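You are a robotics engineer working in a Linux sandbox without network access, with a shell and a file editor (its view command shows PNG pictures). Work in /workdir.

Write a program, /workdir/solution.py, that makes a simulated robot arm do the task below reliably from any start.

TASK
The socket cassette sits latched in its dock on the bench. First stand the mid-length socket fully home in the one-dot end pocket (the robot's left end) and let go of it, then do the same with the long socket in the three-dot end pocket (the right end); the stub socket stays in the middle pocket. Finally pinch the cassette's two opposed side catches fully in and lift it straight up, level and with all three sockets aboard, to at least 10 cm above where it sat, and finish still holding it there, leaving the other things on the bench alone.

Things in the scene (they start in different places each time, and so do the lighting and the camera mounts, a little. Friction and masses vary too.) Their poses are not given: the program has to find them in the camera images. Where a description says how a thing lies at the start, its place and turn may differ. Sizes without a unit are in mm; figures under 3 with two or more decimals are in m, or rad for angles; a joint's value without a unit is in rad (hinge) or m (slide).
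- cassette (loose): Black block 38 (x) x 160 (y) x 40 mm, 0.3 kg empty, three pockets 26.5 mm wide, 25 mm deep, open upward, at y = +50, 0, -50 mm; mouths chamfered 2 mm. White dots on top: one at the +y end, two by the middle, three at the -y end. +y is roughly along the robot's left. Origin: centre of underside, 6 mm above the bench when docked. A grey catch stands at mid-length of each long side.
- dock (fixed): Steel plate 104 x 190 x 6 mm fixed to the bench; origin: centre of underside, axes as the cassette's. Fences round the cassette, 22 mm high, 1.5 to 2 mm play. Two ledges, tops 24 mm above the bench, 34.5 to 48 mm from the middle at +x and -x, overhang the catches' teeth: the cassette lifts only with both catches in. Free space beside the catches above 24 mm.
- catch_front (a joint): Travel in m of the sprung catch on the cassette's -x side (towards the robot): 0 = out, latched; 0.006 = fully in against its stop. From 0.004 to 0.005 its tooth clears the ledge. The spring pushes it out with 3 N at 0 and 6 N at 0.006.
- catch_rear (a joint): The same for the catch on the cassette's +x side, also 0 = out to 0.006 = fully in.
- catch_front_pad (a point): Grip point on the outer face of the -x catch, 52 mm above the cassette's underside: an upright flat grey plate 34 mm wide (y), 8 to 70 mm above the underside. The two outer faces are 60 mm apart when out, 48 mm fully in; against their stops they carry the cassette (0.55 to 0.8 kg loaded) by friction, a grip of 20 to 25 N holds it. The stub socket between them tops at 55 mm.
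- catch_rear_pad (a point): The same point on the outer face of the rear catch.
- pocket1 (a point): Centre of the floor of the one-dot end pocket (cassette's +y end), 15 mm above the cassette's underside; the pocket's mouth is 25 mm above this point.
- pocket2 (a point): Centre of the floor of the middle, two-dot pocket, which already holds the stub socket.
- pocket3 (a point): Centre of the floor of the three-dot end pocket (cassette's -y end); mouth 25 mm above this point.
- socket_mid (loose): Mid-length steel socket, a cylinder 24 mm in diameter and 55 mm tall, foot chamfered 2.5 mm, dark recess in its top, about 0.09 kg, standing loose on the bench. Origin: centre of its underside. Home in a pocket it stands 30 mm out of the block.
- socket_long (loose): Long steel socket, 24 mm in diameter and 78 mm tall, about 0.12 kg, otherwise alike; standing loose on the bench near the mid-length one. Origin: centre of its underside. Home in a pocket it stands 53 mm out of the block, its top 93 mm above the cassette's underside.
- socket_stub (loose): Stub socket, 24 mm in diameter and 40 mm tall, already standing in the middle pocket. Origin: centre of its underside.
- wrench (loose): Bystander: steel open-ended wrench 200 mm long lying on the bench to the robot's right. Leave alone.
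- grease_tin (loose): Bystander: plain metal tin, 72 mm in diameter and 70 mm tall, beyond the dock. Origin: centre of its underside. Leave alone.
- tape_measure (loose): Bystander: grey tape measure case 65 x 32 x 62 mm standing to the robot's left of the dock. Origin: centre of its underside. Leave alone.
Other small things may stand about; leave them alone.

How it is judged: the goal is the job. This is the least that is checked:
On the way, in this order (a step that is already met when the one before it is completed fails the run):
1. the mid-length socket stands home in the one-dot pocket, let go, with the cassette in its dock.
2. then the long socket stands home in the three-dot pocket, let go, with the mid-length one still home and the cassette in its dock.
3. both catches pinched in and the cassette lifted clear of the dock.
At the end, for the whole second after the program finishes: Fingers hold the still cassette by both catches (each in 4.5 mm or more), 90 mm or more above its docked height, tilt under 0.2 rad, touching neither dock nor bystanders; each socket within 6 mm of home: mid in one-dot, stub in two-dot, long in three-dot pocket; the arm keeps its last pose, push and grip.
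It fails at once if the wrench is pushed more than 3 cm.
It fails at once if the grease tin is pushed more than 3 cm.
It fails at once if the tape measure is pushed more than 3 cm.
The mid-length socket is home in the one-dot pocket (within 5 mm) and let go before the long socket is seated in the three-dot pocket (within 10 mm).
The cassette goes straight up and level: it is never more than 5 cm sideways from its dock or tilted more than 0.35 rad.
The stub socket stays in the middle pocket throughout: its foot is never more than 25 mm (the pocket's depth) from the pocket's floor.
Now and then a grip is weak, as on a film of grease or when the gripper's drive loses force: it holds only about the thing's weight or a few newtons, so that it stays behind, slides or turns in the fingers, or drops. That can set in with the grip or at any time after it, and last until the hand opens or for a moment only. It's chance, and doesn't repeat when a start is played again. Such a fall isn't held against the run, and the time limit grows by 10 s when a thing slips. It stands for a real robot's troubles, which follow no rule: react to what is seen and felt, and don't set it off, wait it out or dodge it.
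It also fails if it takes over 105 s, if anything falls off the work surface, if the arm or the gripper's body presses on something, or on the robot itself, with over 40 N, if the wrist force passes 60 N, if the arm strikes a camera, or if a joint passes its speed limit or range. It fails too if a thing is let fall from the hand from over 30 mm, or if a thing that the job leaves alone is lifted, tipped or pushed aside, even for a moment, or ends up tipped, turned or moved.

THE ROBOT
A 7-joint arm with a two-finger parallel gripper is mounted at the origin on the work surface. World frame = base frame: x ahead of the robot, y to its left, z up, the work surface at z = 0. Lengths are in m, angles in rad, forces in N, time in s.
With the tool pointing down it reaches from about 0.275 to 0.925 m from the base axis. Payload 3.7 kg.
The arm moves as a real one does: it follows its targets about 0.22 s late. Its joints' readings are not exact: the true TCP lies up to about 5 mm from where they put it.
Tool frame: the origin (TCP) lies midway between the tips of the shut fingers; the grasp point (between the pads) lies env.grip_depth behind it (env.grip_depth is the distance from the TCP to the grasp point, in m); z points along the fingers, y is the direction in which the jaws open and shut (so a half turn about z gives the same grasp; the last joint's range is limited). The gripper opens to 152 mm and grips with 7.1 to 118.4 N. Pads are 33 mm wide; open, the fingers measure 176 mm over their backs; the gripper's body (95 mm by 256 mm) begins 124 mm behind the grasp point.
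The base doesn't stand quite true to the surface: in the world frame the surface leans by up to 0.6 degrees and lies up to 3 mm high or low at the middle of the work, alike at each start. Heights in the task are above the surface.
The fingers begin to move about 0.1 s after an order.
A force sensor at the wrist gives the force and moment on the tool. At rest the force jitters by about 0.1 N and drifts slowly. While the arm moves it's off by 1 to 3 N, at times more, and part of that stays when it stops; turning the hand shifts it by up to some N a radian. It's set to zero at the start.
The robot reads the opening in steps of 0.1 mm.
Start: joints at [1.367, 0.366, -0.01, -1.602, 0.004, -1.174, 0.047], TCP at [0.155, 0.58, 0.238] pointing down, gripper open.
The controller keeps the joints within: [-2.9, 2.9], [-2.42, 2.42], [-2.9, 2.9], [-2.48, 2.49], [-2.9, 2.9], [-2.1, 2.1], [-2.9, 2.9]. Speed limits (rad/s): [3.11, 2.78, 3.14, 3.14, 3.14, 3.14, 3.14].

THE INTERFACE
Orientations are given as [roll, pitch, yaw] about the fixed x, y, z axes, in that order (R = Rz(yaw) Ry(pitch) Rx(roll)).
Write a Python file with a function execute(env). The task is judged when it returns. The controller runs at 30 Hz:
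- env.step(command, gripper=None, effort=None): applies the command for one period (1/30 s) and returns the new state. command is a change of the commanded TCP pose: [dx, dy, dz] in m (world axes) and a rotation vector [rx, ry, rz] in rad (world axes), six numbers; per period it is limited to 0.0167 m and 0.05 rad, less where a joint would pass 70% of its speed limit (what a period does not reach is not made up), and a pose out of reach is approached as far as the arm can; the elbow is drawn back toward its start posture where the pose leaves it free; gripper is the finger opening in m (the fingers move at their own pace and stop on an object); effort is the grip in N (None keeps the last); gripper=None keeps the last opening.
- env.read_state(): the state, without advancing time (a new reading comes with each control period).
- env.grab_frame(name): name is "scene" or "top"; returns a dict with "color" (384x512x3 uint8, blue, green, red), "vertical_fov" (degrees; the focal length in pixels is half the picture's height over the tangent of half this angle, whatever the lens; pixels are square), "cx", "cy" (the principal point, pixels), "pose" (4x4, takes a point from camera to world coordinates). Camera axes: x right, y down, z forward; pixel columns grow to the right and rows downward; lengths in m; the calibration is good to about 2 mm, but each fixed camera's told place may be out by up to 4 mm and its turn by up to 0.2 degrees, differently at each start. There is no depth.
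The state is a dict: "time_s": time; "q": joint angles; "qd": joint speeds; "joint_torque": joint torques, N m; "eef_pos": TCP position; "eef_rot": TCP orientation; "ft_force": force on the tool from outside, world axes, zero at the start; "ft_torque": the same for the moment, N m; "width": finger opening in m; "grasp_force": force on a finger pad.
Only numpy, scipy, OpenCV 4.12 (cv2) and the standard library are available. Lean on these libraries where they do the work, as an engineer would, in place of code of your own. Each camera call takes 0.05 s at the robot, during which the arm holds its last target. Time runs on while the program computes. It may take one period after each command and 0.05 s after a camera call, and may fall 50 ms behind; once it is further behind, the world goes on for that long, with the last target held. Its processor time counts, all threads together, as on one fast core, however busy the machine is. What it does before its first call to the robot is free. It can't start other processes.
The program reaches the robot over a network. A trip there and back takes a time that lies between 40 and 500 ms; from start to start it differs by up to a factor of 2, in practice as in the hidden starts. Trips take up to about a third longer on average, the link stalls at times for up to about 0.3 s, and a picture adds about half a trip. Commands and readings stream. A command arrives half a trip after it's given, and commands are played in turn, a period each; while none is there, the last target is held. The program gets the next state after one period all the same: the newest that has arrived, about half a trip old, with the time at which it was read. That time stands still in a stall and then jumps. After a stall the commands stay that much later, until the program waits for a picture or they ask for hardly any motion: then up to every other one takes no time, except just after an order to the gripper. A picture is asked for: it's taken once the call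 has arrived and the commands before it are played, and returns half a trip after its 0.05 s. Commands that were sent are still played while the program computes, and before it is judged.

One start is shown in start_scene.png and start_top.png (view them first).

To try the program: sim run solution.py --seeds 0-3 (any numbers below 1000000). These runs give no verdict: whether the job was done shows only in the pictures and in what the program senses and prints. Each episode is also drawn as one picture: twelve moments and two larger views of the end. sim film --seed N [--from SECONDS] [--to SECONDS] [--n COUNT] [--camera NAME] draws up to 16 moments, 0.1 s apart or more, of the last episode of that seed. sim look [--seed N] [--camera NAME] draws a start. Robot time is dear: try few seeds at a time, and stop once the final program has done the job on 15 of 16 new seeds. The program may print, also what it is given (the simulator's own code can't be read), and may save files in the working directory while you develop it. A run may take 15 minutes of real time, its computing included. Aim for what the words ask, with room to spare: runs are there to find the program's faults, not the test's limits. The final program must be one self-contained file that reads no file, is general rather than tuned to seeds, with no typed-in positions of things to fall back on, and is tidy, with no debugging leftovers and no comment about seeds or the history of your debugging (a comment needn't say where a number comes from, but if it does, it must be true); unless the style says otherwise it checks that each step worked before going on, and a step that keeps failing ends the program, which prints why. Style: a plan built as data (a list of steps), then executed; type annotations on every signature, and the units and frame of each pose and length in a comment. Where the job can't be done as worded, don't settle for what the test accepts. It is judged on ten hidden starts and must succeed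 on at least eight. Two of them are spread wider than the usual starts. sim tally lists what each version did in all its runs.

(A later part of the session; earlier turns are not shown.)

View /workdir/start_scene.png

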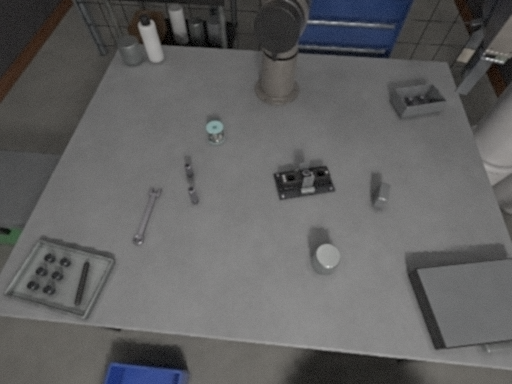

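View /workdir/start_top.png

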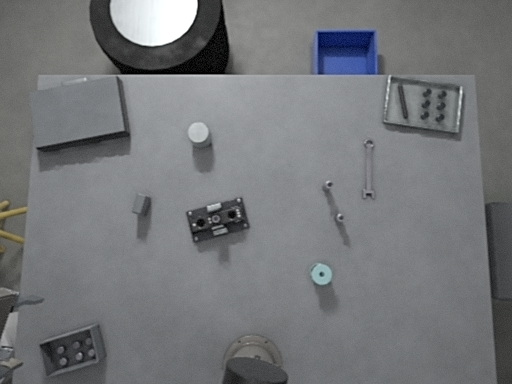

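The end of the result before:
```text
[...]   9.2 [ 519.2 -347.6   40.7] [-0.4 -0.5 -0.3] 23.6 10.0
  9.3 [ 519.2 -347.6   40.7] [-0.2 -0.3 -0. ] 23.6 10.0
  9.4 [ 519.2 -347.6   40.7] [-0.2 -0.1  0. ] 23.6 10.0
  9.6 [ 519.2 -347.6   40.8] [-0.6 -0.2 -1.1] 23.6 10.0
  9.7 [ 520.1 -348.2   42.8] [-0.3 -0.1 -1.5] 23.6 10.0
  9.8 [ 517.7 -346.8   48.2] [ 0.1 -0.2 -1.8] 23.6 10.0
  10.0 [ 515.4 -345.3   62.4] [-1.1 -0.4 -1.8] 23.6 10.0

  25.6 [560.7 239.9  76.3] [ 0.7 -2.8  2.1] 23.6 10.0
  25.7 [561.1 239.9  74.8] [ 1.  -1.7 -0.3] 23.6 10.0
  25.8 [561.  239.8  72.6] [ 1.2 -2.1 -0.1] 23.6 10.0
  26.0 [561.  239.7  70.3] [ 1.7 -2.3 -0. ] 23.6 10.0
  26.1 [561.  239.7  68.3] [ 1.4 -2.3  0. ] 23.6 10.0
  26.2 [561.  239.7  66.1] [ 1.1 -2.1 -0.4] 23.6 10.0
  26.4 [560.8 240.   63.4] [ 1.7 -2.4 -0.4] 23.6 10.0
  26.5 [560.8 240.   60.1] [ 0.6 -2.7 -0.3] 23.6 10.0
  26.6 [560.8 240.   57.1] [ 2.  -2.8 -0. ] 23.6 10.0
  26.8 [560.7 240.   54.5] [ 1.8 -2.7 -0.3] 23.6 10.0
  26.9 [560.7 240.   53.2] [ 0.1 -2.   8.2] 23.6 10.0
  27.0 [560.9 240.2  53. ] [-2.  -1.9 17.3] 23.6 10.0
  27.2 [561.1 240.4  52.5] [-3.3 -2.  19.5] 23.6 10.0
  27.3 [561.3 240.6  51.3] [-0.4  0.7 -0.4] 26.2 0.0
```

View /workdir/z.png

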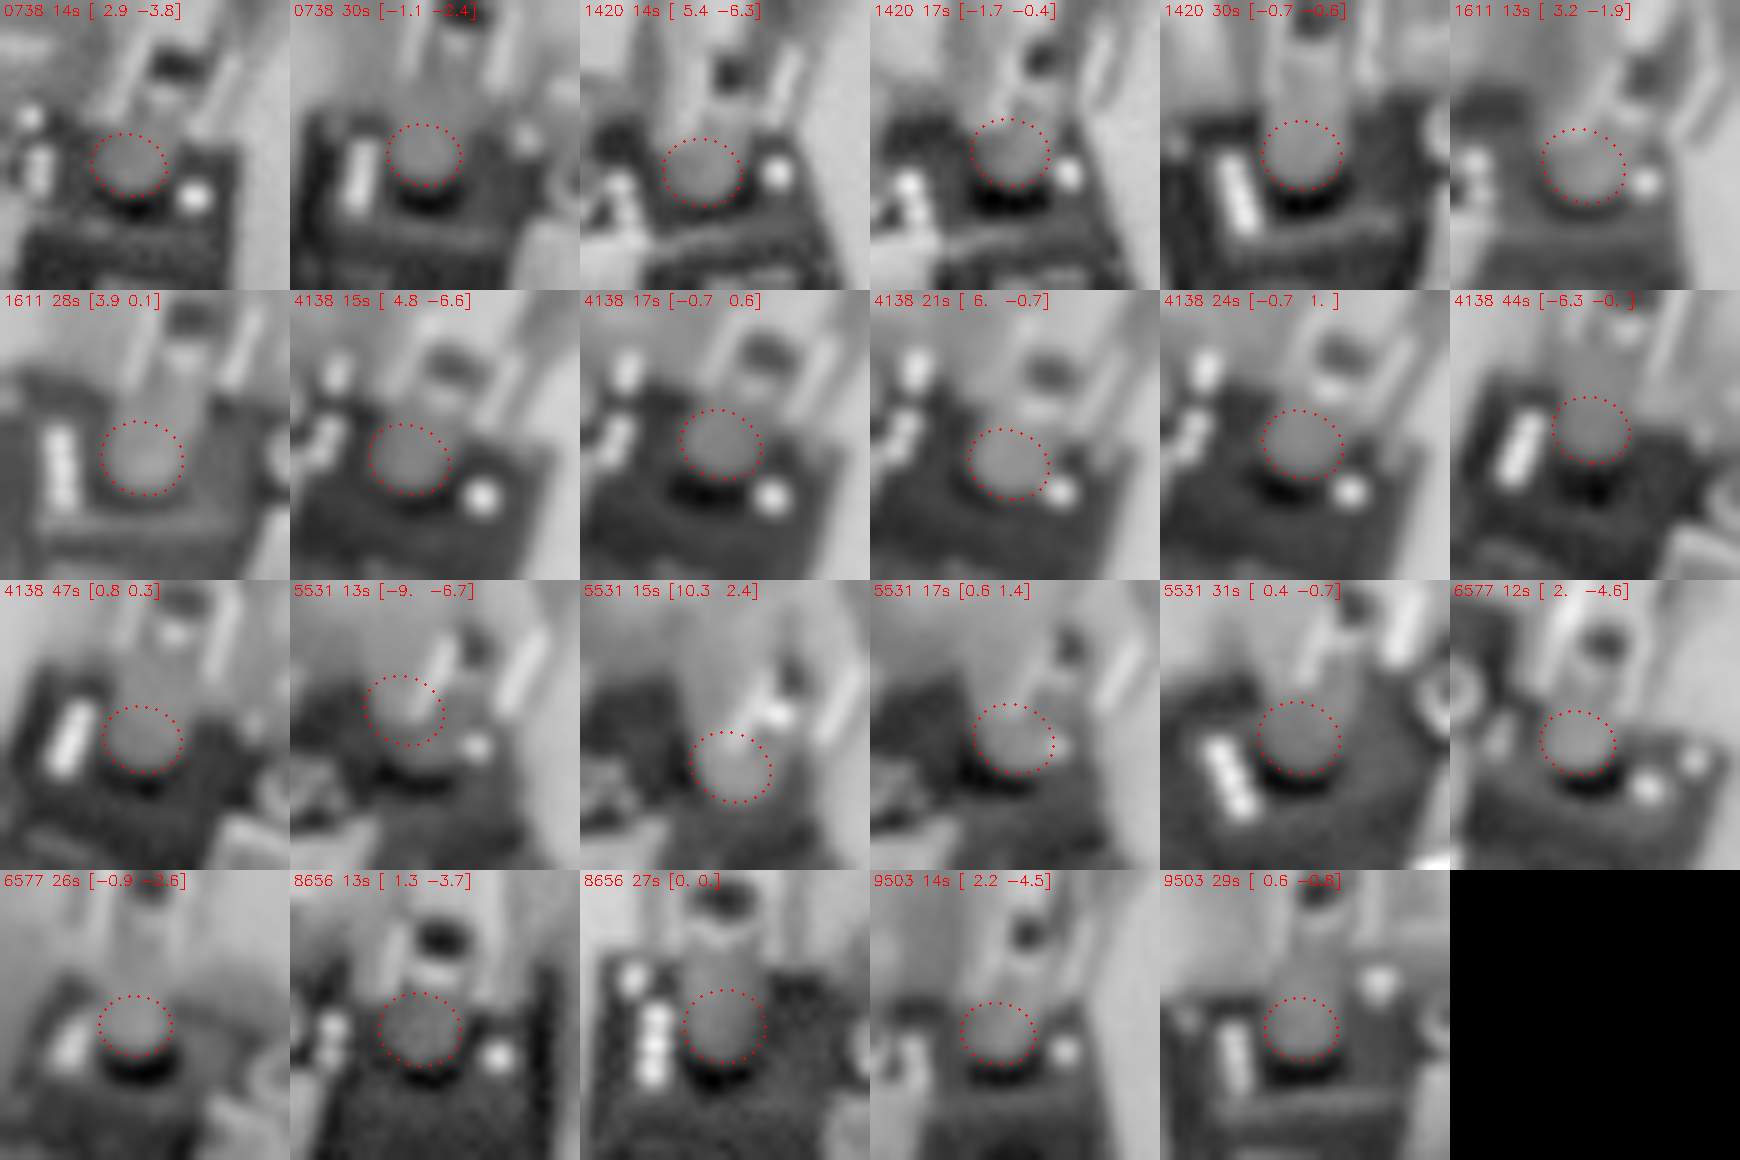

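```bash
cd /workdir && cat -n solution.py | sed -n 1,480p
```

```bash
cd /workdir && cat -n solution.py | sed -n 480,940p
```

```text
     1	"""Load two sockets into a docked cassette, then pinch its catches and lift it.
     2	
     3	Units: m, rad, N, s. Poses are in the world (robot base) frame unless a comment names the
     4	cassette frame (origin at its centre, x across the catches, y towards the one-dot end).
     5	The things' heights are above the bench; the TCP's are world z. The hand's yaw is that of the
     6	tool's x axis, and the jaws move at right angles to it.
     7	"""
     8	from __future__ import annotations
     9	
    10	from collections import deque
    11	from dataclasses import dataclass, field
    12	from functools import partial
    13	from typing import Any, Callable
    14	
    15	import cv2
    16	import numpy as np
    17	from scipy import ndimage
    18	from scipy.optimize import least_squares
    19	from scipy.spatial.transform import Rotation
    20	from scipy.special import ndtr
    21	
    22	Array = np.ndarray
    23	Size = tuple[float, float]
    24	Test = Callable[[], bool]
    25	cv2.setNumThreads(1)
    26	
    27	
    28	@dataclass(frozen=True)
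    29	class Socket:
    30	    name: str
    31	    length: float    # m
    32	    pocket_y: float  # m, cassette frame: centre of the pocket it belongs in
    33	
    34	
    35	MID = Socket("mid-length socket", 0.055, 0.050)
    36	LONG = Socket("long socket", 0.078, -0.050)
    37	
    38	# The things (m).
    39	SOCKET_RADIUS, RECESS_RADIUS, FOOT_CHAMFER = 0.012, 0.0058, 0.0025
    40	POCKET_RADIUS = 0.01325
    41	POCKET_FLOOR, BLOCK_TOP = 0.021, 0.046  # heights while docked
    42	CATCHES_IN = 0.048                      # over both catches, fully pinched
    43	DOCK_HALF = (0.052, 0.095)              # cassette frame
    44	DOCK_PLAY = 0.00175                     # each way
    45	END_DOTS = ((0.0, 0.071), (-0.0095, -0.071), (0.0, -0.071), (0.0095, -0.071))  # cassette frame
    46	TIN_RADIUS, TIN_HEIGHT = 0.036, 0.070
    47	
    48	
    49	class StepFailed(Exception):
    50	    """An action did not have the effect it should have."""
    51	
    52	
    53	def require(condition: bool, complaint: str) -> None:
    54	    if not condition:
    55	        raise StepFailed(complaint)
    56	
    57	
    58	def turn(yaw: float) -> Array:
    59	    """Planar rotation matrix (yaw in rad)."""
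    60	    return np.array([[np.cos(yaw), -np.sin(yaw)], [np.sin(yaw), np.cos(yaw)]])
    61	
    62	
    63	def bearing(xy: Array) -> float:
    64	    """Direction (rad) of a planar vector."""
    65	    return float(np.arctan2(xy[1], xy[0]))
    66	
    67	
    68	# ----------------------------------------------------------------------------- vision
    69	
    70	AREA_CENTRE, AREA_HALF = np.array([0.53, 0.0]), (0.34, 0.56)  # m, world: the bench area searched
    71	REACH = (0.275, 0.925)  # m from the base axis
    72	BLUR = 0.0023           # m, the pictures' blur at the bench
    73	
    74	
    75	def grid(half: Size, pitch: float) -> Array:
    76	    """Points (rows along x, columns along y, 2) in m, centred on zero."""
    77	    axes = [np.arange(-round(h / pitch), round(h / pitch) + 1) * pitch for h in half]
    78	    return np.stack(np.meshgrid(*axes, indexing="ij"), axis=-1)
    79	
    80	
    81	def peak(score: Array, cells: Array) -> Array:
    82	    """The grid point (m) with the highest score."""
    83	    return cells.reshape(-1, 2)[score.argmax()]
    84	
    85	
    86	def disc(points: Array, radius: float, centre: Size = (0.0, 0.0)) -> Array:
    87	    """A disc as the cameras blur it: 1 inside, 0 outside (lengths in m)."""
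    88	    return ndtr((radius - np.linalg.norm(points - centre, axis=-1)) / BLUR)
    89	
    90	
    91	class View:
    92	    """Averaged pictures from one camera, sampled on level planes of the world."""
    93	
    94	    def __init__(self, frames: list[dict[str, Any]], shift: Array) -> None:
    95	        first = frames[0]
    96	        self.colour = np.mean([f["color"] for f in frames], axis=0, dtype=np.float32)
    97	        self.grey = self.colour.mean(axis=2)
    98	        focal = self.grey.shape[0] / 2 / np.tan(np.radians(first["vertical_fov"]) / 2)
    99	        lens = np.array([[focal, 0, first["cx"]], [0, focal, first["cy"]], [0, 0, 1]])
   100	        self.matrix = lens @ np.linalg.inv(first["pose"])[:3]  # world (m) to pixels
   101	        self.eye = np.array(first["pose"])[:2, 3]              # m, world xy of the camera
   102	        self.shift = shift  # m, world xy: how far this camera sees things displaced
   103	
   104	    def sample(self, xy: Array, z: float) -> Array:
   105	        """Brightness at the world points xy (..., 2) at height z (m)."""
   106	        m = self.matrix
   107	        p = (xy + self.shift) @ m[:, :2].T + z * m[:, 2] + m[:, 3]
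   108	        rows_columns = [p[..., 1] / p[..., 2], p[..., 0] / p[..., 2]]
   109	        return ndimage.map_coordinates(self.grey, rows_columns, float, order=1, mode="nearest")
   110	
   111	    def plan_view(self, centre: Array, half: Size, pitch: float, z: float,
   112	                  yaw: float = 0.0, colour: bool = False) -> Array:
   113	        """The picture at grid(half, pitch), turned by yaw and moved to centre, at height z (m)."""
   114	        n = np.round(np.array(half) / pitch).astype(int)
   115	        steps = turn(yaw) * pitch
   116	        to_world = np.zeros((4, 3))
   117	        to_world[:2, :2] = steps[:, ::-1]
   118	        to_world[:, 2] = [*(centre + self.shift - steps @ n), z, 1.0]
   119	        return cv2.warpPerspective(
   120	            self.colour if colour else self.grey, self.matrix @ to_world,
   121	            (2 * n[1] + 1, 2 * n[0] + 1), flags=cv2.INTER_LINEAR | cv2.WARP_INVERSE_MAP,
   122	            borderMode=cv2.BORDER_REPLICATE)
   123	
   124	
   125	Views = dict[str, View]
   126	
   127	
   128	def match(picture: Array, template: Array, contrast: float) -> Array:
   129	    """Correlation with a centred template, played down where the picture varies by less
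   130	    than `contrast` grey levels."""
   131	    kernel = (template - template.mean()) / (template.std() * template.size)
   132	    size = template.shape[::-1]
   133	    level = picture - picture.mean()
   134	    variance = cv2.blur(level * level, size) - cv2.blur(level, size) ** 2
   135	    return cv2.filter2D(level, -1, kernel) / np.sqrt(np.maximum(variance, 0) + contrast ** 2)
   136	
   137	
   138	def slopes(picture: Array) -> Array:
   139	    """Smoothed brightness gradients per cell along the rows' and the columns' direction."""
   140	    return np.array(np.gradient(cv2.GaussianBlur(picture, (0, 0), 1.0)))
   141	
   142	
   143	def fit_pattern(view: View, points: Array, layers: list[Array], z: float,
   144	                start: Array) -> tuple[Array, float]:
   145	    """Slide a flat pattern at height z (m) until some mix of its layers explains the picture.
   146	
   147	    `points` (m) are in the pattern's frame. `start` and the result are its world (x, y) or
   148	    (x, y, yaw); the share of the picture's variance that is explained comes with the result.
   149	    """
   150	    basis = np.linalg.qr(np.stack(layers, axis=1))[0]
   151	
   152	    def misfit(pose: Array) -> Array:
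   153	        local = points @ turn(pose[2]).T if len(pose) == 3 else points
   154	        seen = view.sample(pose[:2] + local, z)
   155	        seen -= seen.mean()
   156	        seen /= np.linalg.norm(seen) + 1e-6
   157	        return seen - basis @ (basis.T @ seen)
   158	
   159	    scale = np.array([0.001, 0.001, 0.015])[:len(start)]
   160	    fit = least_squares(lambda d: misfit(start + (d - 1) * scale), np.ones(len(start)),
   161	                        diff_step=0.05, xtol=1e-3, max_nfev=25)
   162	    return start + (fit.x - 1) * scale, 1 - 2 * fit.cost
   163	
   164	
   165	def cassette_layers(points: Array) -> tuple[Array, Array]:
   166	    """The end dots and the empty end pockets at points (m, cassette frame)."""
   167	    dots = sum(disc(points, 0.003, dot) for dot in END_DOTS)
   168	    pockets = sum(disc(points, POCKET_RADIUS, (0.0, s.pocket_y)) for s in (MID, LONG))
   169	    return dots, pockets
   170	
   171	
   172	def socket_top(points: Array) -> Array:
   173	    """A socket's top from above, a bright ring round a dark recess, at points (m) about its axis."""
   174	    return disc(points, SOCKET_RADIUS) - 1.6 * disc(points, RECESS_RADIUS)
   175	
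   176	
   177	def search_cassette(view: View) -> Array:
   178	    """Rough world (x, y, yaw) of the cassette, its end pockets empty."""
   179	    pitch, half = 0.0025, (0.4, 0.5)
   180	    points = grid((0.018, 0.08), pitch)
   181	    dots, pockets = cassette_layers(points)
   182	    template = 1.8 * dots - 0.4 * pockets + 0.6 * socket_top(points)
   183	    cells = grid(half, pitch)
   184	    found = []
   185	    for yaw in np.radians(np.arange(-72, 73, 4)):
   186	        score = match(view.plan_view(AREA_CENTRE, half, pitch, BLOCK_TOP, yaw), template, 10.0)
   187	        found.append((score.max(), *(AREA_CENTRE + turn(yaw) @ peak(score, cells)), yaw))
   188	    return np.array(max(found)[1:])
   189	
   190	
   191	def fit_cassette(view: View, rough: Array) -> tuple[Array, float]:
   192	    """World (x, y, yaw) of the cassette from its two ends, and the fit's quality."""
   193	    pitch, face, around = 0.001, (0.016, 0.079), (0.035, 0.1)
   194	    points, cells = grid(face, pitch), grid(around, pitch)
   195	    dots, pockets = cassette_layers(points)
   196	    picture = view.plan_view(rough[:2], around, pitch, BLOCK_TOP, rough[2])
   197	    score = match(picture, 1.8 * dots - 0.4 * pockets, 5.0)
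   198	    score[np.abs(cells).max(axis=-1) > 0.016] = -1
   199	    start = rough + [*turn(rough[2]) @ peak(score, cells), 0.0]
   200	    ends = np.abs(points[..., 1]) > 0.032
   201	    left = (points[..., 1] > 0).astype(float)
   202	    layers = [dots * left, dots * (1 - left), pockets, left, 1 - left]
   203	    return fit_pattern(view, points[ends], [layer[ends] for layer in layers], BLOCK_TOP, start)
   204	
   205	
   206	def fit_socket_top(view: View, rough: Array, z: float) -> Array:
   207	    """World xy (m) of a socket's top at height z (m), allowing for one-sided light and shadow."""
   208	    points = grid((0.017, 0.017), 0.001).reshape(-1, 2)
   209	    points = points[np.linalg.norm(points, axis=1) < 0.017]
   210	    recess, body = disc(points, RECESS_RADIUS), disc(points, SOCKET_RADIUS)
   211	    angle = np.arctan2(points[:, 1], points[:, 0])
   212	    waves = [np.ones(len(points))] + [f(k * angle) for k in (1, 2) for f in (np.cos, np.sin)]
   213	    layers = [recess] + [part * wave for part in (body - recess, 1 - body) for wave in waves]
   214	    xy = fit_pattern(view, points, layers, z, rough)[0]
   215	    return xy if np.linalg.norm(xy - rough) < 0.005 else rough
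   216	
   217	
   218	def pit_depth(picture: Array, pitch: float) -> Array:
   219	    """0 to 1: how clearly each cell (pitch in m) is darker than all of a socket's ring round it."""
   220	    radius = np.linalg.norm(grid((0.0105, 0.0105), pitch), axis=-1)
   221	    rim = cv2.erode(picture, (np.abs(radius - 0.009) < pitch / 2).astype(np.uint8))
   222	    return np.clip((rim / (cv2.blur(picture, (3, 3)) + 1) - 1) / 0.15, 0, 1)
   223	
   224	
   225	def recess_scores(picture: Array, pitch: float) -> Array:
   226	    """0 to 1: how much each cell (pitch in m) looks like the dark recess in a socket's top."""
   227	    spot = match(picture, -disc(grid((0.010, 0.010), pitch), RECESS_RADIUS), 4.0)
   228	    return np.maximum(spot, 0) * pit_depth(picture, pitch)
   229	
   230	
   231	def socket_scores(views: Views, centre: Array, half: Size, pitch: float, z: float) -> Array:
   232	    """Per grid cell, how well both cameras agree on an upright socket's top at height z (m)."""
   233	    top, scene = (views[name].plan_view(centre, half, pitch, z) for name in ("top", "scene"))
   234	    slack = np.ones((2 * round(0.003 / pitch) + 1,) * 2, np.uint8)
   235	    without_glints = np.minimum(top, 1.35 * np.median(views["top"].grey))
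   236	    ring = match(without_glints, socket_top(grid((0.015, 0.015), pitch)), 8.0)
   237	    ring = np.maximum(ring, 0) * cv2.dilate(pit_depth(top, pitch), slack)
   238	    return np.sqrt(ring * cv2.dilate(recess_scores(scene, pitch), slack))
   239	
   240	
   241	def coloured_cells(view: View, pitch: float) -> Array:
   242	    """Mask over the searched area (pitch in m) of things that, unlike steel, have a colour."""
   243	    colour = view.plan_view(AREA_CENTRE, AREA_HALF, pitch, MID.length, colour=True)
   244	    colour = cv2.blur(colour, (5, 5)) + 20
   245	    channels = cv2.split(colour / np.median(colour[::8, ::8], axis=(0, 1)))
   246	    return np.minimum.reduce(channels) < 0.88 * np.maximum.reduce(channels)
   247	
   248	
   249	def bench_cells(cells: Array, cassette: Array) -> Array:
   250	    """Which world points (m) are within reach and not on the dock."""
   251	    local = np.abs((cells - cassette[:2]) @ turn(cassette[2]))
   252	    on_dock = (local[..., 0] < DOCK_HALF[0]) & (local[..., 1] < DOCK_HALF[1])
   253	    radius = np.hypot(cells[..., 0], cells[..., 1])
   254	    return ~on_dock & (radius > REACH[0]) & (radius < REACH[1])
   255	
   256	
   257	def find_standing(views: Views, socket: Socket, cassette: Array) -> tuple[Array, float]:
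   258	    """World xy (m) of the likeliest place where `socket` stands on the bench, and its score."""
   259	    pitch = 0.0015
   260	    cells = AREA_CENTRE + grid(AREA_HALF, pitch)
   261	    coloured = ndimage.maximum_filter(coloured_cells(views["top"], pitch), round(0.024 / pitch))
   262	    score = socket_scores(views, AREA_CENTRE, AREA_HALF, pitch, socket.length)
   263	    score *= bench_cells(cells, cassette) & ~coloured
   264	    fits = [fit_socket_top(view, peak(score, cells), socket.length) for view in views.values()]
   265	    return np.mean(fits, axis=0), float(score.max())
   266	
   267	
   268	def is_home(views: Views, socket: Socket, pocket: Array) -> bool:
   269	    """Whether the socket's top shows over the pocket (world xy, m) at its seated height."""
   270	    pitch, half = 0.0015, (0.024, 0.024)
   271	    score = socket_scores(views, pocket, half, pitch, POCKET_FLOOR + socket.length)
   272	    return bool(score[np.linalg.norm(grid(half, pitch), axis=-1) < 0.005].max() > 0.2)
   273	
   274	
   275	def find_tin(views: Views) -> Array:
   276	    """World xy (m) of the grease tin: a lid-sized circular edge round a plain face."""
   277	    pitch = 0.003
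   278	    points = grid((TIN_RADIUS + 0.006,) * 2, pitch)
   279	    radius = np.linalg.norm(points, axis=-1)
   280	    rim, face = np.exp(-((radius - TIN_RADIUS) / pitch) ** 2), radius < TIN_RADIUS - 0.01
   281	    rim, face = rim / rim.sum(), face / face.sum()
   282	    double = 2 * np.arctan2(points[..., 1], points[..., 0])
   283	    score = 0
   284	    for view in views.values():
   285	        picture = view.plan_view(AREA_CENTRE, AREA_HALF, pitch, TIN_HEIGHT)
   286	        gx, gy = cv2.Sobel(picture, -1, 0, 1) / 8, cv2.Sobel(picture, -1, 1, 0) / 8
   287	        power = gx * gx + gy * gy + 2.0 ** 2
   288	        score = score + (cv2.filter2D((gx * gx - gy * gy) / power, -1, rim * np.cos(double))
   289	                         + cv2.filter2D(2 * gx * gy / power, -1, rim * np.sin(double))
   290	                         - 0.5 * cv2.filter2D((gx * gx + gy * gy) / power, -1, face))
   291	    return AREA_CENTRE + peak(score, grid(AREA_HALF, pitch))
   292	
   293	
   294	def find_foot(view: View, empty: View, near: Array, z: float) -> Array | None:
   295	    """World xy (m) of the foot of a held socket at height z (m), if it can be made out.
   296	
   297	    In a level plane the socket's outline is a light, round-ended bar that points away from
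   298	    the camera; `empty` shows the dark cassette that lies behind it.
   299	    """
   300	    z += FOOT_CHAMFER
   301	    axes = turn(bearing(near - view.eye))
   302	    angles = np.radians(np.arange(80, 281, 10))
   303	    normals = np.c_[np.cos(angles), np.sin(angles)] @ axes.T
   304	    trials = near + grid((0.013, 0.013), 0.001).reshape(-1, 1, 2)
   305	    inner, outer = (view.sample(trials + (SOCKET_RADIUS + d) * normals, z) for d in (-0.003, 0.003))
   306	    contrast = np.clip(np.log((inner + 10) / (outer + 10)), -0.1, 0.4).mean(axis=1)
   307	    if contrast.max() < 0.12:
   308	        return None
   309	    xy = peak(contrast, trials)
   310	
   311	    def inside(points: Array) -> Array:
   312	        return SOCKET_RADIUS - np.hypot(np.minimum(points[:, 0], 0), points[:, 1])
   313	
   314	    window = grid((0.02, 0.02), 0.001).reshape(-1, 2)
   315	    window = window[(np.abs(inside(window)) < 0.006) & (window[:, 0] < 0.004)]
   316	    seen, behind = (v.sample(xy + window @ axes.T, z) for v in (view, empty))
   317	
   318	    def misfit(shift_mm: Array) -> Array:
   319	        body = ndtr(inside(window - (shift_mm - 1) / 1000) / BLUR)
   320	        layers = np.c_[body, body * window[:, 1], (1 - body) * behind]
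   321	        return seen - layers @ np.linalg.lstsq(layers, seen, rcond=None)[0]
   322	
   323	    fit = least_squares(misfit, np.ones(2), bounds=(-2, 4), loss="soft_l1", f_scale=4.0, xtol=1e-3)
   324	    return xy + axes @ (fit.x - 1) / 1000
   325	
   326	
   327	def find_lying(views: Views, before: Views, socket: Socket, cassette: Array) -> Array | None:
   328	    """World (x, y, heading) of the middle of a socket that has fallen over since `before`."""
   329	    pitch, z = 0.002, SOCKET_RADIUS
   330	    cells = AREA_CENTRE + grid(AREA_HALF, pitch)
   331	    novelty = bench_cells(cells, cassette).astype(np.float32)
   332	    for name, view in views.items():
   333	        now, then = (np.hypot(*slopes(v.plan_view(AREA_CENTRE, AREA_HALF, pitch, z)))
   334	                     for v in (view, before[name]))
   335	        novelty *= cv2.blur(np.clip((now - cv2.dilate(then, np.ones((3, 3)))) / 3, 0, 1), (15, 15))
   336	    if novelty.max() < 0.3:
   337	        return None
   338	    near = peak(novelty, cells)
   339	
   340	    pitch, area, half = 0.001, (0.085, 0.05), socket.length / 2
   341	    cells = grid(area, pitch)
   342	    too_far = np.linalg.norm(cells, axis=-1) > 0.04
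   343	    u, v = np.abs(grid((half + 0.004, 0.016), pitch)).transpose(2, 0, 1)
   344	    sides, ends, shaft = (mask / mask.sum() for mask in (
   345	        (u < half - 0.003) & (np.abs(v - SOCKET_RADIUS) < 0.0015),
   346	        (np.abs(u - half) < 0.0015) & (v < SOCKET_RADIUS - 0.003),
   347	        (u < half - 0.006) & (v < SOCKET_RADIUS)))
   348	    found = []
   349	    for heading in np.radians(np.arange(0, 180, 4)):
   350	        along, across = sum(np.sqrt(np.abs(slopes(view.plan_view(near, area, pitch, z, heading))))
   351	                            for view in views.values())
   352	        score = cv2.filter2D(across, -1, sides + shaft) + cv2.filter2D(along, -1, ends - 1.5 * shaft)
   353	        score[too_far] = 0
   354	        found.append((score.max(), *(near + turn(heading) @ peak(score, cells)), heading))
   355	    return np.array(max(found)[1:])
   356	
   357	
   358	# ----------------------------------------------------------------------------- arm
   359	
   360	PERIOD = 1 / 30   # s
   361	LAG = 0.55        # s from a command until its effect is read back
   362	TURN_SPEEDS = (1.0, 0.7)  # rad/s: yaw and tilt
   363	PAD_HALF, FINGER_THICKNESS = 0.0165, 0.012  # m
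   364	
   365	
   366	def hand_rotation(yaw: float, tilt: float) -> Rotation:
   367	    """Tool orientation in the world: fingers down, then tilted about the jaws' axis (rad)."""
   368	    return Rotation.from_euler("xyz", [np.pi, tilt, yaw])
   369	
   370	
   371	class Arm:
   372	    """Streams smooth motions and keeps track of the commanded TCP pose."""
   373	
   374	    def __init__(self, env: Any) -> None:
   375	        self.env = env
   376	        self.states = deque([env.read_state()] * 8, maxlen=8)
   377	        self.target = self.position  # m, world
   378	        self.rotation = Rotation.from_euler("xyz", self.states[-1]["eef_rot"])
   379	        self.angles = np.array([self.states[-1]["eef_rot"][2], 0.0])  # rad: yaw and tilt
   380	
   381	    @property
   382	    def time(self) -> float:
   383	        return self.states[-1]["time_s"]
   384	
   385	    @property
   386	    def position(self) -> Array:
   387	        """Measured TCP position (world, m)."""
   388	        return np.array(self.states[-1]["eef_pos"])
   389	
   390	    @property
   391	    def width(self) -> float:
   392	        """Measured finger opening (m)."""
   393	        return self.states[-1]["width"]
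   394	
   395	    def force(self, readings: int = 4) -> Array:
   396	        """Force on the tool (world, N), averaged over the latest readings."""
   397	        return np.mean([s["ft_force"] for s in list(self.states)[-readings:]], axis=0)
   398	
   399	    def moment(self) -> Array:
   400	        """Moment on the tool about the wrist sensor (world, N m), averaged over recent readings."""
   401	        return np.mean([s["ft_torque"] for s in self.states], axis=0)
   402	
   403	    def rate(self, key: str) -> float:
   404	        """How fast a reading has lately changed, per s; infinite while the link stalls."""
   405	        old, new = self.states[-5], self.states[-1]
   406	        span = new["time_s"] - old["time_s"]
   407	        return float(np.abs(np.subtract(new[key], old[key])).max() / span) if span > 0.09 else np.inf
   408	
   409	    def pressed(self, limit: float) -> Test:
   410	        """A test of whether something pushes the tool up by limit (N) more than it does now."""
   411	        rest = self.force(8)[2]
   412	        return lambda: self.force(2)[2] - rest > limit
   413	
   414	    def tick(self, shift: Array = np.zeros(3), spin: Array = np.zeros(3),
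   415	             opening: float | None = None, effort: float | None = None) -> None:
   416	        """One period: move the target by shift (world, m) and spin (world, rad)."""
   417	        self.states.append(self.env.step(np.r_[shift, spin], gripper=opening, effort=effort))
   418	        self.target = self.target + shift
   419	        self.rotation = Rotation.from_rotvec(spin) * self.rotation
   420	
   421	    def wait(self, seconds: float, until: Test = lambda: False) -> None:
   422	        """Hold the target until the test holds or the readings are that much newer."""
   423	        end = self.time + seconds
   424	        while self.time < end and not until():
   425	            self.tick()
   426	
   427	    def move(self, goal: Array, yaw: float | None = None, tilt: float | None = None,
   428	             speed: float = 0.3, stop: Test = lambda: False) -> bool:
   429	        """Go to goal (world, m) at about speed (m/s), on an arc round the base so as to stay
   430	        within reach; False if `stop` ended it early."""
   431	        here, there = (np.array([np.hypot(*p[:2]), bearing(p), p[2]]) for p in (self.target, goal))
   432	        span = there - here
   433	        length = np.linalg.norm(span * [1.0, (here[0] + there[0]) / 2, 1.0])
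   434	        swing = np.array([0.0 if new is None else new - old
   435	                          for new, old in zip((yaw, tilt), self.angles)])
   436	        cruise = max(length / speed, np.linalg.norm(swing / TURN_SPEEDS), PERIOD)
   437	        ramp = np.clip(2.5 * speed, PERIOD, 0.4)
   438	        shares = np.convolve(np.ones(int(np.ceil(cruise / PERIOD))), np.ones(round(ramp / PERIOD)))
   439	        for share in shares / shares.sum():
   440	            if stop():
   441	                return False
   442	            here, self.angles = here + share * span, self.angles + share * swing
   443	            shift = np.r_[here[0] * turn(here[1])[:, 0], here[2]] - self.target
   444	            self.tick(shift, (hand_rotation(*self.angles) * self.rotation.inv()).as_rotvec())
   445	        return True
   446	
   447	    def move_z(self, z: float, speed: float = 0.15, stop: Test = lambda: False) -> bool:
   448	        """Go straight up or down to the TCP height z (world, m)."""
   449	        return self.move(np.r_[self.target[:2], z], speed=speed, stop=stop)
   450	
   451	    def settle(self, stop: Test = lambda: False) -> bool:
   452	        """Wait until the arm has caught up and stands still; False if `stop` ended it early."""
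   453	        def arrived() -> bool:
   454	            return self.rate("eef_pos") < 0.006 and np.linalg.norm(self.position - self.target) < 0.006
   455	
   456	        self.wait(LAG, stop)
   457	        self.wait(1.5, lambda: stop() or arrived())
   458	        return not stop()
   459	
   460	    def open(self, opening: float) -> None:
   461	        """Bring the fingers to opening (m) and wait until they are there."""
   462	        self.tick(opening=opening)
   463	        self.wait(1.5, lambda: abs(self.width - opening) < 0.002)
   464	
   465	    def close(self, size: float, effort: float) -> None:
   466	        """Close gently, with effort (N), on a thing of that size (m)."""
   467	        for opening in np.arange(self.width, size - 0.004, -0.05 * PERIOD):
   468	            self.tick(opening=opening, effort=effort)
   469	        self.tick(opening=0.0, effort=effort)
   470	        self.wait(LAG)
   471	        self.wait(1.0, lambda: self.rate("width") < 0.003)
   472	
   473	    def look(self, name: str, shift: Array) -> View:
   474	        """Two pictures from the named camera; shift (world xy, m) is as in View."""
   475	        view = View([self.env.grab_frame(name) for _ in range(2)], shift)
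   476	        self.states.append(self.env.read_state())
   477	        return view
   478	
   479	
   480	# ----------------------------------------------------------------------------- the job
```

```text
   480	# ----------------------------------------------------------------------------- the job
   481	
   482	BENCH_SLOPE = -0.0086  # rise of the bench per m of world y, measured with the arm
   483	TRAVEL_Z = 0.125       # m, TCP height at which the empty hand clears everything
   484	CARRY_Z = 0.100        # m, height of a carried socket's foot
   485	GRIP_OVERLAP = 0.018   # m of an upright socket's length that lies between the fingers
   486	HOVER = 0.015          # m, from a socket's foot to the pocket's mouth while it is lined up
   487	PINCH_Z, LIFT = 0.046, 0.140  # m: the TCP's height on the catches, and how far it then rises
   488	RELEASE_OPENING, PINCH_OPENING = 0.036, 0.088  # m
   489	FEEL_GRIP, SOCKET_GRIP, PINCH_GRIP, LIFT_GRIP = 7.1, 10.0, 12.0, 35.0  # N
   490	CONTACT = 5.0          # N, a push on the tool that counts as a touch
   491	FLEX_DRAG = 0.14       # the force towards the base that comes with each N of downward push
   492	SIDE_STIFFNESS = 3000.0  # N/m of the hand against a sideways push
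   493	SENSOR_TO_BASE = 0.325   # m from the wrist sensor down to the held cassette's underside
   494	DROPPED = "the socket slipped out of the fingers"
   495	
   496	
   497	@dataclass
   498	class Job:
   499	    """What the program knows about the bench (world frame, m and rad)."""
   500	    arm: Arm
   501	    lookout: Array  # x, y, z, yaw of a hand pose that hides nothing from the cameras
   502	    first: Views = field(default_factory=dict)                      # the bench as it was found
   503	    cassette: Array = field(default_factory=lambda: np.zeros(3))    # x, y, yaw
   504	    standing: dict[Socket, Array] = field(default_factory=dict)     # xy of the loose sockets
   505	    fixtures: list[tuple[float, ...]] = field(default_factory=list)  # discs to avoid: x, y, radius
   506	    aims: list[Array] = field(default_factory=lambda: [np.zeros(2)])  # xy, from pocket to TCP
   507	    grip: float = 0.0     # height of the TCP above the held socket's foot
   508	    unladen: Array = field(default_factory=lambda: np.zeros(3))  # N, force before the pinch
   509	
   510	    def over_cassette(self, y: float) -> Array:
   511	        """World xy of the point y (m) along the cassette's centre line."""
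   512	        return self.cassette[:2] + turn(self.cassette[2]) @ [0.0, y]
   513	
   514	    def aim(self) -> Array:
   515	        """World xy (m) to add to a place seen on the cassette to bring the TCP over it."""
   516	        return np.median(self.aims, axis=0)
   517	
   518	    def look(self, name: str) -> View:
   519	        return self.arm.look(name, self.first[name].shift)
   520	
   521	    def clearance(self, socket: Socket, xy: Array, yaw: float, half: Size) -> float:
   522	        """Least gap (m) from a rectangle at xy, yaw, of that half size, to all but `socket`."""
   523	        others = [(*p, SOCKET_RADIUS) for s, p in self.standing.items() if s != socket]
   524	        discs = np.array(self.fixtures + others)
   525	        outside = np.maximum(np.abs((discs[:, :2] - xy) @ turn(yaw)) - half, 0)
   526	        return float((np.linalg.norm(outside, axis=1) - discs[:, 2]).min())
   527	
   528	    def say(self, text: str) -> None:
   529	        print(f"{self.arm.time:5.1f} s  {text}")
   530	
   531	
   532	def bench_z(xy: Array) -> float:
   533	    """World z (m) of the bench at xy (world, m)."""
   534	    return BENCH_SLOPE * xy[1]
   535	
   536	
   537	def footprint(opening: float) -> Size:
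   538	    """Half size (m, tool x and y) of the fingers at that opening (m)."""
   539	    return PAD_HALF, opening / 2 + FINGER_THICKNESS
   540	
   541	
   542	def socket_lost(arm: Arm) -> bool:
   543	    return abs(arm.width - 2 * SOCKET_RADIUS) > 0.003
   544	
   545	
   546	def lower_fingers(arm: Arm, z: float, speed: float) -> None:
   547	    """Lower the open fingers to z (world, m) at speed (m/s), backing off if they meet anything."""
   548	    blocked = arm.pressed(2 * CONTACT)
   549	    if not (arm.move_z(z, speed, blocked) and arm.settle(blocked)):
   550	        arm.move_z(TRAVEL_Z)
   551	        raise StepFailed("a finger landed on something")
   552	
   553	
   554	def grip_socket(arm: Arm, effort: float = SOCKET_GRIP) -> None:
   555	    arm.close(2 * SOCKET_RADIUS, effort)
   556	    require(not socket_lost(arm), "the fingers did not close on the socket")
   557	
   558	
   559	def survey(job: Job) -> None:
   560	    """Find the cassette, the loose sockets and what the fingers must keep clear of."""
   561	    views = job.first = {name: job.arm.look(name, np.zeros(2)) for name in ("top", "scene")}
   562	    rough = search_cassette(views["top"])
   563	    fits = {name: fit_cassette(view, rough) for name, view in views.items()}
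   564	    require(min(quality for _, quality in fits.values()) > 0.6, "the cassette was not recognised")
   565	    job.cassette = np.mean([pose for pose, _ in fits.values()], axis=0)
   566	    for name, view in views.items():  # make the two cameras agree at the cassette
   567	        view.shift = fits[name][0][:2] - job.cassette[:2]
   568	    for socket in (MID, LONG):
   569	        job.standing[socket], score = find_standing(views, socket, job.cassette)
   570	        require(score > 0.25, f"the {socket.name} was not found")
   571	    require(np.linalg.norm(job.standing[MID] - job.standing[LONG]) > 2 * SOCKET_RADIUS,
   572	            "the two sockets could not be told apart")
   573	    pitch = 0.004
   574	    coloured = (AREA_CENTRE + grid(AREA_HALF, pitch))[coloured_cells(views["top"], pitch)]
   575	    job.fixtures = ([(*find_tin(views), TIN_RADIUS), (*job.cassette[:2], 0.035)]
   576	                    + [(*job.over_cassette(y), 0.023) for y in np.linspace(-0.066, 0.066, 9)]
   577	                    + [(*xy, pitch) for xy in coloured])
   578	
   579	
   580	def choose_grasp(socket: Socket, job: Job) -> tuple[float, float]:
   581	    """Hand yaw and finger opening (m) with room round a standing socket and little turning."""
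   582	    def merit(grasp: tuple[float, float]) -> float:
   583	        yaw, opening = grasp
   584	        gap = job.clearance(socket, job.standing[socket], yaw, footprint(opening))
   585	        return min(gap, 0.015) + 0.3 * opening - 0.002 * abs(yaw - job.cassette[2])
   586	
   587	    yaws = job.cassette[2] + np.radians(np.arange(-90, 91, 15))
   588	    return max(((yaw, opening) for yaw in yaws for opening in (0.044, 0.050, 0.056)), key=merit)
   589	
   590	
   591	def pick(socket: Socket, job: Job) -> None:
   592	    """Take a standing socket by its top and raise it to carrying height."""
   593	    arm, xy = job.arm, job.standing[socket]
   594	    top = bench_z(xy) + socket.length
   595	    yaw, opening = choose_grasp(socket, job)
   596	    arm.tick(opening=opening)
   597	    arm.move(np.r_[xy, TRAVEL_Z], yaw, tilt=0.0, speed=0.35)
   598	    arm.move_z(top + 0.008)
   599	    lower_fingers(arm, top - GRIP_OVERLAP, 0.05)
   600	    grip_socket(arm)
   601	    job.grip = arm.position[2] - bench_z(xy)
   602	    require(arm.move_z(job.grip + CARRY_Z, stop=partial(socket_lost, arm)), DROPPED)
   603	
   604	
   605	def carry(socket: Socket, job: Job) -> None:
   606	    """Bring the held socket over its pocket, turned so that the scene camera sees its foot."""
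   607	    arm, pocket = job.arm, job.over_cassette(socket.pocket_y)
   608	    aside = bearing(job.first["scene"].eye - pocket) - job.cassette[2]
   609	    yaw = job.cassette[2] + np.sign(aside) * np.clip(abs(aside) - 0.6, 0.0, 0.35)
   610	    require(arm.move(np.r_[pocket + job.aim(), arm.target[2]], yaw, speed=0.2,
   611	                     stop=partial(socket_lost, arm)), DROPPED)
   612	
   613	
   614	def line_up(pocket: Array, mouth: float, job: Job) -> Array:
   615	    """Look at the hovering socket's foot; return the TCP xy (world, m) that centres it.
   616	
   617	    `pocket` is a world xy; `mouth` is the TCP's world z with the foot at the pocket's mouth (m).
   618	    """
   619	    arm = job.arm
   620	    for _ in range(3):
   621	        arm.move_z(mouth + HOVER, 0.1)
   622	        arm.settle()
   623	        arm.wait(2.0, lambda: arm.rate("q") < 0.025)  # the TCP wanders while the elbow drifts back
   624	        view = job.look("scene")
   625	        require(not socket_lost(arm), DROPPED)
   626	        foot = find_foot(view, job.first["scene"], pocket, BLOCK_TOP + arm.position[2] - mouth)
   627	        if foot is None:
   628	            job.say("the socket's foot cannot be made out; going by the first pictures")
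   629	            return arm.target[:2]
   630	        spot = arm.position[:2] + pocket - foot
   631	        if np.linalg.norm(pocket - foot) < 0.006:
   632	            break
   633	        # Approach again from higher up, so that the joints' backlash is taken up downwards.
   634	        arm.move(np.r_[spot, arm.target[2] + 0.012], speed=0.05)
   635	    return spot
   636	
   637	
   638	def seat(socket: Socket, job: Job) -> None:
   639	    """Lower the socket to the pocket's floor, lining it up afresh if it lands on the rim.
   640	
   641	    The light grip lets the socket slide in the fingers, which limits the push.
   642	    """
   643	    arm, pocket = job.arm, job.over_cassette(socket.pocket_y)
   644	    depth = BLOCK_TOP - POCKET_FLOOR
   645	    block = bench_z(pocket) + BLOCK_TOP
   646	    mouth = block + job.grip
   647	    stages = ((0.003, 0.02), (-0.008, 0.016), (0.005 - depth, 0.025), (-0.006 - depth, 0.008))
   648	    for _ in range(4):
   649	        spot = line_up(pocket, mouth, job)
   650	        pressed = arm.pressed(CONTACT)
   651	
   652	        def halt() -> bool:
   653	            return pressed() or socket_lost(arm)
   654	
   655	        free = all(arm.move(np.r_[spot, max(mouth + above, block + 0.003)], speed=speed, stop=halt)
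   656	                   for above, speed in stages) and arm.settle(halt)
   657	        require(not socket_lost(arm), DROPPED)
   658	        require(not free, "the pocket's floor was not felt")
   659	        reached = mouth - arm.position[2]
   660	        job.say(f"the {socket.name} touched down {reached * 1000:.0f} mm below the pocket's mouth")
   661	        if reached > 0.008:
   662	            job.aims.append(spot - pocket)
   663	            require(reached > depth - 0.004, "the socket stopped short of the pocket's floor")
   664	            return
   665	        arm.settle()
   666	        if pressed():  # it rests on the chamfer, which shows how far it has slid in the fingers
   667	            mouth = arm.position[2] + 0.001
   668	    raise StepFailed("the socket keeps landing on the rim")
   669	
   670	
   671	def let_go(job: Job) -> None:
   672	    """Open the fingers and rise clear."""
   673	    arm = job.arm
   674	    opening = max(arm.width, RELEASE_OPENING)
   675	    arm.open(opening)
   676	    require(arm.width > opening - 0.003, "the fingers did not open")
   677	    arm.move_z(max(TRAVEL_Z, arm.target[2]))
   678	
   679	
   680	def free_spot(socket: Socket, job: Job) -> Array:
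   681	    """World xy (m) of bare bench with room for the hand to lean to either side."""
   682	    def merit(xy: Array) -> float:
   683	        patch = job.first["top"].plan_view(xy, (0.05, 0.07), 0.003, 0.0, bearing(xy))
   684	        clutter = np.mean(np.hypot(*slopes(patch)) > 2.0)
   685	        gap = job.clearance(socket, xy, bearing(xy), (0.13, 0.18))
   686	        return min(gap, 0.02) - clutter - 0.02 * np.linalg.norm(xy - job.cassette[:2])
   687	
   688	    to_the_right = min(bearing(job.cassette[:2]), 0.1) - np.arange(0.3, 0.8, 0.05)
   689	    return max((turn(angle)[:, 0] * radius for angle in to_the_right
   690	                for radius in (0.48, 0.52, 0.56, 0.60)), key=merit)
   691	
   692	
   693	def see_recess(near: Array, job: Job) -> Array | None:
   694	    """World xy (m) of a socket's recess that the scene camera shows close to the point `near`."""
   695	    pitch, half = 0.0015, (0.04, 0.04)
   696	    cells = grid(half, pitch)
   697	    score = recess_scores(job.look("scene").plan_view(near[:2], half, pitch, near[2]), pitch)
   698	    score[np.linalg.norm(cells, axis=-1) > 0.02] = 0
   699	    return near[:2] + peak(score, cells) if score.max() > 0.35 else None
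   700	
   701	
   702	def pick_lying(socket: Socket, pose: Array, job: Job) -> None:
   703	    """Take a socket that lies at pose (world x, y, heading) by its middle and raise it."""
   704	    arm, xy = job.arm, pose[:2]
   705	    yaw = bearing(xy) + (pose[2] - bearing(xy) + 0.8) % np.pi - 0.8
   706	    roomy = [opening for opening in (0.060, 0.050, 0.042)
   707	             if job.clearance(socket, xy, yaw, footprint(opening)) > 0.005]
   708	    require(bool(roomy), f"the {socket.name} lies too close to something else to be picked up")
   709	    arm.tick(opening=roomy[0])
   710	    arm.move(np.r_[xy, TRAVEL_Z], yaw, speed=0.35)
   711	    arm.move_z(0.035)
   712	    lower_fingers(arm, bench_z(xy) + 0.006, 0.04)
   713	    grip_socket(arm, 2 * SOCKET_GRIP)
   714	    require(arm.move_z(CARRY_Z, stop=partial(socket_lost, arm)), DROPPED)
   715	
   716	
   717	def grip_aslant(socket: Socket, spot: Array, job: Job) -> None:
   718	    """Lay the held socket on spot (world xy, m) and grip it with the hand leaning over its top."""
   719	    arm, bench = job.arm, bench_z(spot)
   720	    lost = partial(socket_lost, arm)
   721	    # Laid across the arm's plane, its left end is tipped up to the scene camera.
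   722	    require(arm.move(np.r_[spot, CARRY_Z], bearing(spot) + np.pi / 2, speed=0.25, stop=lost)
   723	            and arm.move(arm.target, tilt=-0.6, stop=lost) and arm.settle(lost), DROPPED)
   724	    left_end = arm.position + hand_rotation(*arm.angles).apply([socket.length / 2, 0.0, -0.005])
   725	    top_is_left = see_recess(left_end, job) is not None
   726	    require(not lost() and arm.move(np.r_[spot, bench + 0.025], tilt=0.0, speed=0.15, stop=lost)
   727	            and arm.move_z(bench + 0.007, 0.03, lost) and arm.settle(lost), DROPPED)
   728	    arm.open(0.044)
   729	    arm.move_z(bench + 0.03)
   730	    arm.move(arm.target, tilt=np.radians(42 if top_is_left else -42))
   731	    lower_fingers(arm, bench + 0.015, 0.02)
   732	    grip_socket(arm, 1.2 * SOCKET_GRIP)
   733	
   734	
   735	def swing_upright(socket: Socket, spot: Array, job: Job) -> None:
   736	    """Swing the leaning hand through a right angle and stand the socket on spot (world xy, m)."""
   737	    arm, bench = job.arm, bench_z(spot)
   738	    lost = partial(socket_lost, arm)
   739	    middle = bench + socket.length / 2
   740	    tilt = arm.angles[1] - np.copysign(np.pi / 2, arm.angles[1])
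   741	    require(arm.move_z(middle + 0.035, stop=lost) and arm.move(arm.target, tilt=tilt, stop=lost)
   742	            and arm.move_z(middle + 0.016, 0.05, lost) and arm.settle(lost), DROPPED)
   743	    pressed = arm.pressed(0.6 * CONTACT)
   744	    if arm.move_z(bench + 0.016, 0.01, pressed):
   745	        arm.settle(pressed)
   746	    arm.open(0.056)
   747	    arm.move_z(TRAVEL_Z)
   748	    arm.move(arm.target, bearing(job.first["scene"].eye - spot), tilt=0.0)
   749	    arm.settle()
   750	    xy = see_recess(np.r_[spot, socket.length], job)
   751	    require(xy is not None, "the socket is not seen standing")
   752	    job.standing[socket] = xy
   753	
   754	
   755	def find_again(socket: Socket, job: Job) -> bool:
   756	    """After a mishap, see what has become of the socket. True if it is home after all."""
   757	    for _ in range(3):
   758	        let_go(job)
   759	        job.arm.move(job.lookout[:3], job.lookout[3], tilt=0.0, speed=0.4)
   760	        job.arm.settle()
   761	        views = {name: job.look(name) for name in job.first}
   762	        if is_home(views, socket, job.over_cassette(socket.pocket_y)):
   763	            return True
   764	        xy, score = find_standing(views, socket, job.cassette)
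   765	        if score > 0.4:
   766	            job.standing[socket] = xy
   767	            return False
   768	        pose = find_lying(views, job.first, socket, job.cassette)
   769	        require(pose is not None, f"the {socket.name} is nowhere to be seen on the open bench")
   770	        job.say(f"the {socket.name} has fallen over")
   771	        try:
   772	            spot = free_spot(socket, job)
   773	            pick_lying(socket, pose, job)
   774	            grip_aslant(socket, spot, job)
   775	            swing_upright(socket, spot, job)
   776	            return False
   777	        except StepFailed as failure:
   778	            job.say(f"standing it up: {failure}")
   779	    raise StepFailed(f"the {socket.name} could not be stood up again")
   780	
   781	
   782	def pinch(job: Job) -> None:
   783	    """Press both catches fully in, with the cassette in the middle of its play."""
   784	    arm = job.arm
   785	    across, along = turn(job.cassette[2]).T
   786	    centre = job.over_cassette(job.aim() @ along)
   787	    outwards = centre / np.linalg.norm(centre)
   788	    arm.wait(0.2)
   789	    arm.tick(opening=PINCH_OPENING)
   790	    arm.move(np.r_[centre, TRAVEL_Z], job.cassette[2] + np.copysign(np.pi / 2, outwards @ along))
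   791	    arm.move_z(0.085)
   792	    lower_fingers(arm, PINCH_Z - 0.008, 0.06)
   793	    arm.move_z(PINCH_Z, 0.03)  # arriving from below takes up the joints' backlash for the lift
   794	    arm.settle()
   795	    job.unladen = arm.force()
   796	    arm.close(CATCHES_IN, FEEL_GRIP)
   797	    for _ in range(3):
   798	        push = arm.force() - job.unladen
   799	        sideways = (push[:2] + FLEX_DRAG * push[2] * outwards) @ across
   800	        if abs(sideways) < 3.0:  # not pressed against a fence
   801	            break
   802	        shift = np.sign(sideways) * (DOCK_PLAY + np.clip(arm.width - CATCHES_IN, 0.0, 0.008) / 2)
   803	        arm.move(arm.target + np.r_[shift * across, 0.0], speed=0.02)
   804	        arm.wait(2 * LAG)
   805	    arm.tick(effort=PINCH_GRIP)
   806	    arm.wait(LAG)
   807	    arm.wait(0.5, lambda: arm.width < CATCHES_IN + 0.001)
   808	    require(-0.004 < arm.width - CATCHES_IN < 0.001,
   809	            f"the catches are not in: the fingers are {arm.width * 1000:.0f} mm apart")
   810	
   811	
   812	def load(job: Job) -> float:
   813	    """How hard (N) the cassette pulls the hand down."""
   814	    return job.unladen[2] - job.arm.force()[2]
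   815	
   816	
   817	def snagged_or_lost(job: Job) -> bool:
   818	    return load(job) > 25.0 or job.arm.width < CATCHES_IN - 0.007
   819	
   820	
   821	def check_hold(job: Job) -> None:
   822	    require(not snagged_or_lost(job) and load(job) > 3.0, "the cassette does not hang in the fingers")
   823	    require(job.arm.width < CATCHES_IN + 0.001, "the catches have come out")
   824	
   825	
   826	def unseat(job: Job) -> None:
   827	    """Raise the pinched cassette a little and move it off any fence that it rubs against."""
   828	    arm = job.arm
   829	    require(arm.move_z(PINCH_Z + 0.011, 0.015, partial(snagged_or_lost, job)),
   830	            "the cassette did not come off the dock")
   831	    arm.tick(effort=LIFT_GRIP)  # only now: on the dock, a firm grip would let forces build up
   832	    arm.settle()
   833	    for _ in range(3):
   834	        check_hold(job)
   835	        rub = (arm.force(8) - job.unladen)[:2]
   836	        size = np.linalg.norm(rub)
   837	        if size < 2.0:
   838	            break
   839	        shift = rub / size * min(size / SIDE_STIFFNESS + DOCK_PLAY / 2, 0.004)
   840	        arm.move(arm.target + np.r_[shift, 0.0], speed=0.02)
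   841	        arm.wait(2 * LAG)
   842	
   843	
   844	def lift(job: Job) -> None:
   845	    """Raise the cassette straight up, slowly while it is between the fences, and hold it."""
   846	    arm, trouble = job.arm, partial(snagged_or_lost, job)
   847	    require(arm.move_z(PINCH_Z + 0.028, 0.02, trouble) and arm.move_z(PINCH_Z + LIFT, 0.06, trouble)
   848	            and arm.settle(trouble), "the cassette snagged or slipped")
   849	    arm.wait(0.5)
   850	    check_hold(job)
   851	    job.say(f"holding {load(job):.1f} N with the fingers {arm.width * 1000:.1f} mm apart")
   852	
   853	
   854	def lower_into_dock(job: Job) -> None:
   855	    """Lower the held cassette with a light grip, stepping off a fence if it lands on one."""
   856	    arm, across = job.arm, turn(job.cassette[2])[:, 0]
   857	    arm.move_z(min(arm.target[2], PINCH_Z + 0.05), 0.08)
   858	    for _ in range(4):
   859	        arm.tick(effort=PINCH_GRIP)
   860	        arm.settle()
   861	        force, moment = arm.force(8), arm.moment()
   862	        arm.move_z(PINCH_Z, 0.015, arm.pressed(CONTACT))
   863	        arm.wait(2 * LAG)
   864	        force, moment = arm.force(8) - force, arm.moment() - moment
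   865	        on_ledges = arm.width > CATCHES_IN + 0.001
   866	        if on_ledges or arm.position[2] < PINCH_Z + 0.006 or force[2] < CONTACT:
   867	            return
   868	        support = (np.array([-moment[1], moment[0]]) - SENSOR_TO_BASE * force[:2]) @ across / force[2]
   869	        if abs(support) < 0.01:  # m from the centre line: it stands flat
   870	            return
   871	        arm.move(arm.target + np.r_[-np.sign(support) * 0.003 * across, 0.02], speed=0.05)
   872	
   873	
   874	def set_back(job: Job) -> bool:
   875	    """After a failed lift, lower the cassette if it is still held, and let go of it."""
   876	    arm = job.arm
   877	    if CATCHES_IN - 0.007 < arm.width < PINCH_OPENING - 0.007 and load(job) > 3.0:
   878	        lower_into_dock(job)
   879	    arm.open(PINCH_OPENING)
   880	    arm.move_z(TRAVEL_Z)
   881	    return False
   882	
   883	
   884	# ----------------------------------------------------------------------------- the plan
   885	
   886	@dataclass(frozen=True)
   887	class Step:
   888	    """Actions that raise StepFailed unless they worked, and what to do before another try."""
   889	    name: str
   890	    actions: tuple[Callable[[Job], None], ...]
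   891	    recover: Callable[[Job], bool] = lambda job: False  # True: the step is done after all
   892	    tries: int = 4
   893	
   894	
   895	def loading(socket: Socket) -> Step:
   896	    actions = (partial(pick, socket), partial(carry, socket), partial(seat, socket), let_go)
   897	    return Step(f"load the {socket.name}", actions, partial(find_again, socket))
   898	
   899	
   900	PLAN = [
   901	    Step("survey the bench", (survey,)),
   902	    loading(MID),
   903	    loading(LONG),
   904	    Step("lift the cassette", (pinch, unseat, lift), set_back),
   905	]
   906	
   907	
   908	def perform(step: Step, job: Job) -> None:
   909	    """Run one step, recovering and trying again; raises StepFailed if it keeps failing."""
   910	    for _ in range(step.tries):
   911	        try:
   912	            for action in step.actions:
   913	                action(job)
   914	            return
   915	        except StepFailed as failure:
   916	            job.say(f"{step.name}: {failure}")
   917	            if step.recover(job):
   918	                return
   919	    raise StepFailed(f"it failed {step.tries} times")
   920	
   921	
   922	def execute(env: Any) -> None:
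   923	    arm = Arm(env)
   924	    job = Job(arm, lookout=np.r_[arm.target, arm.angles[0]])
   925	    for step in PLAN:
   926	        try:
   927	            perform(step, job)
   928	        except StepFailed as failure:
   929	            job.say(f"giving up, could not {step.name}: {failure}")
   930	            return
   931	        job.say(f"done: {step.name}")
```

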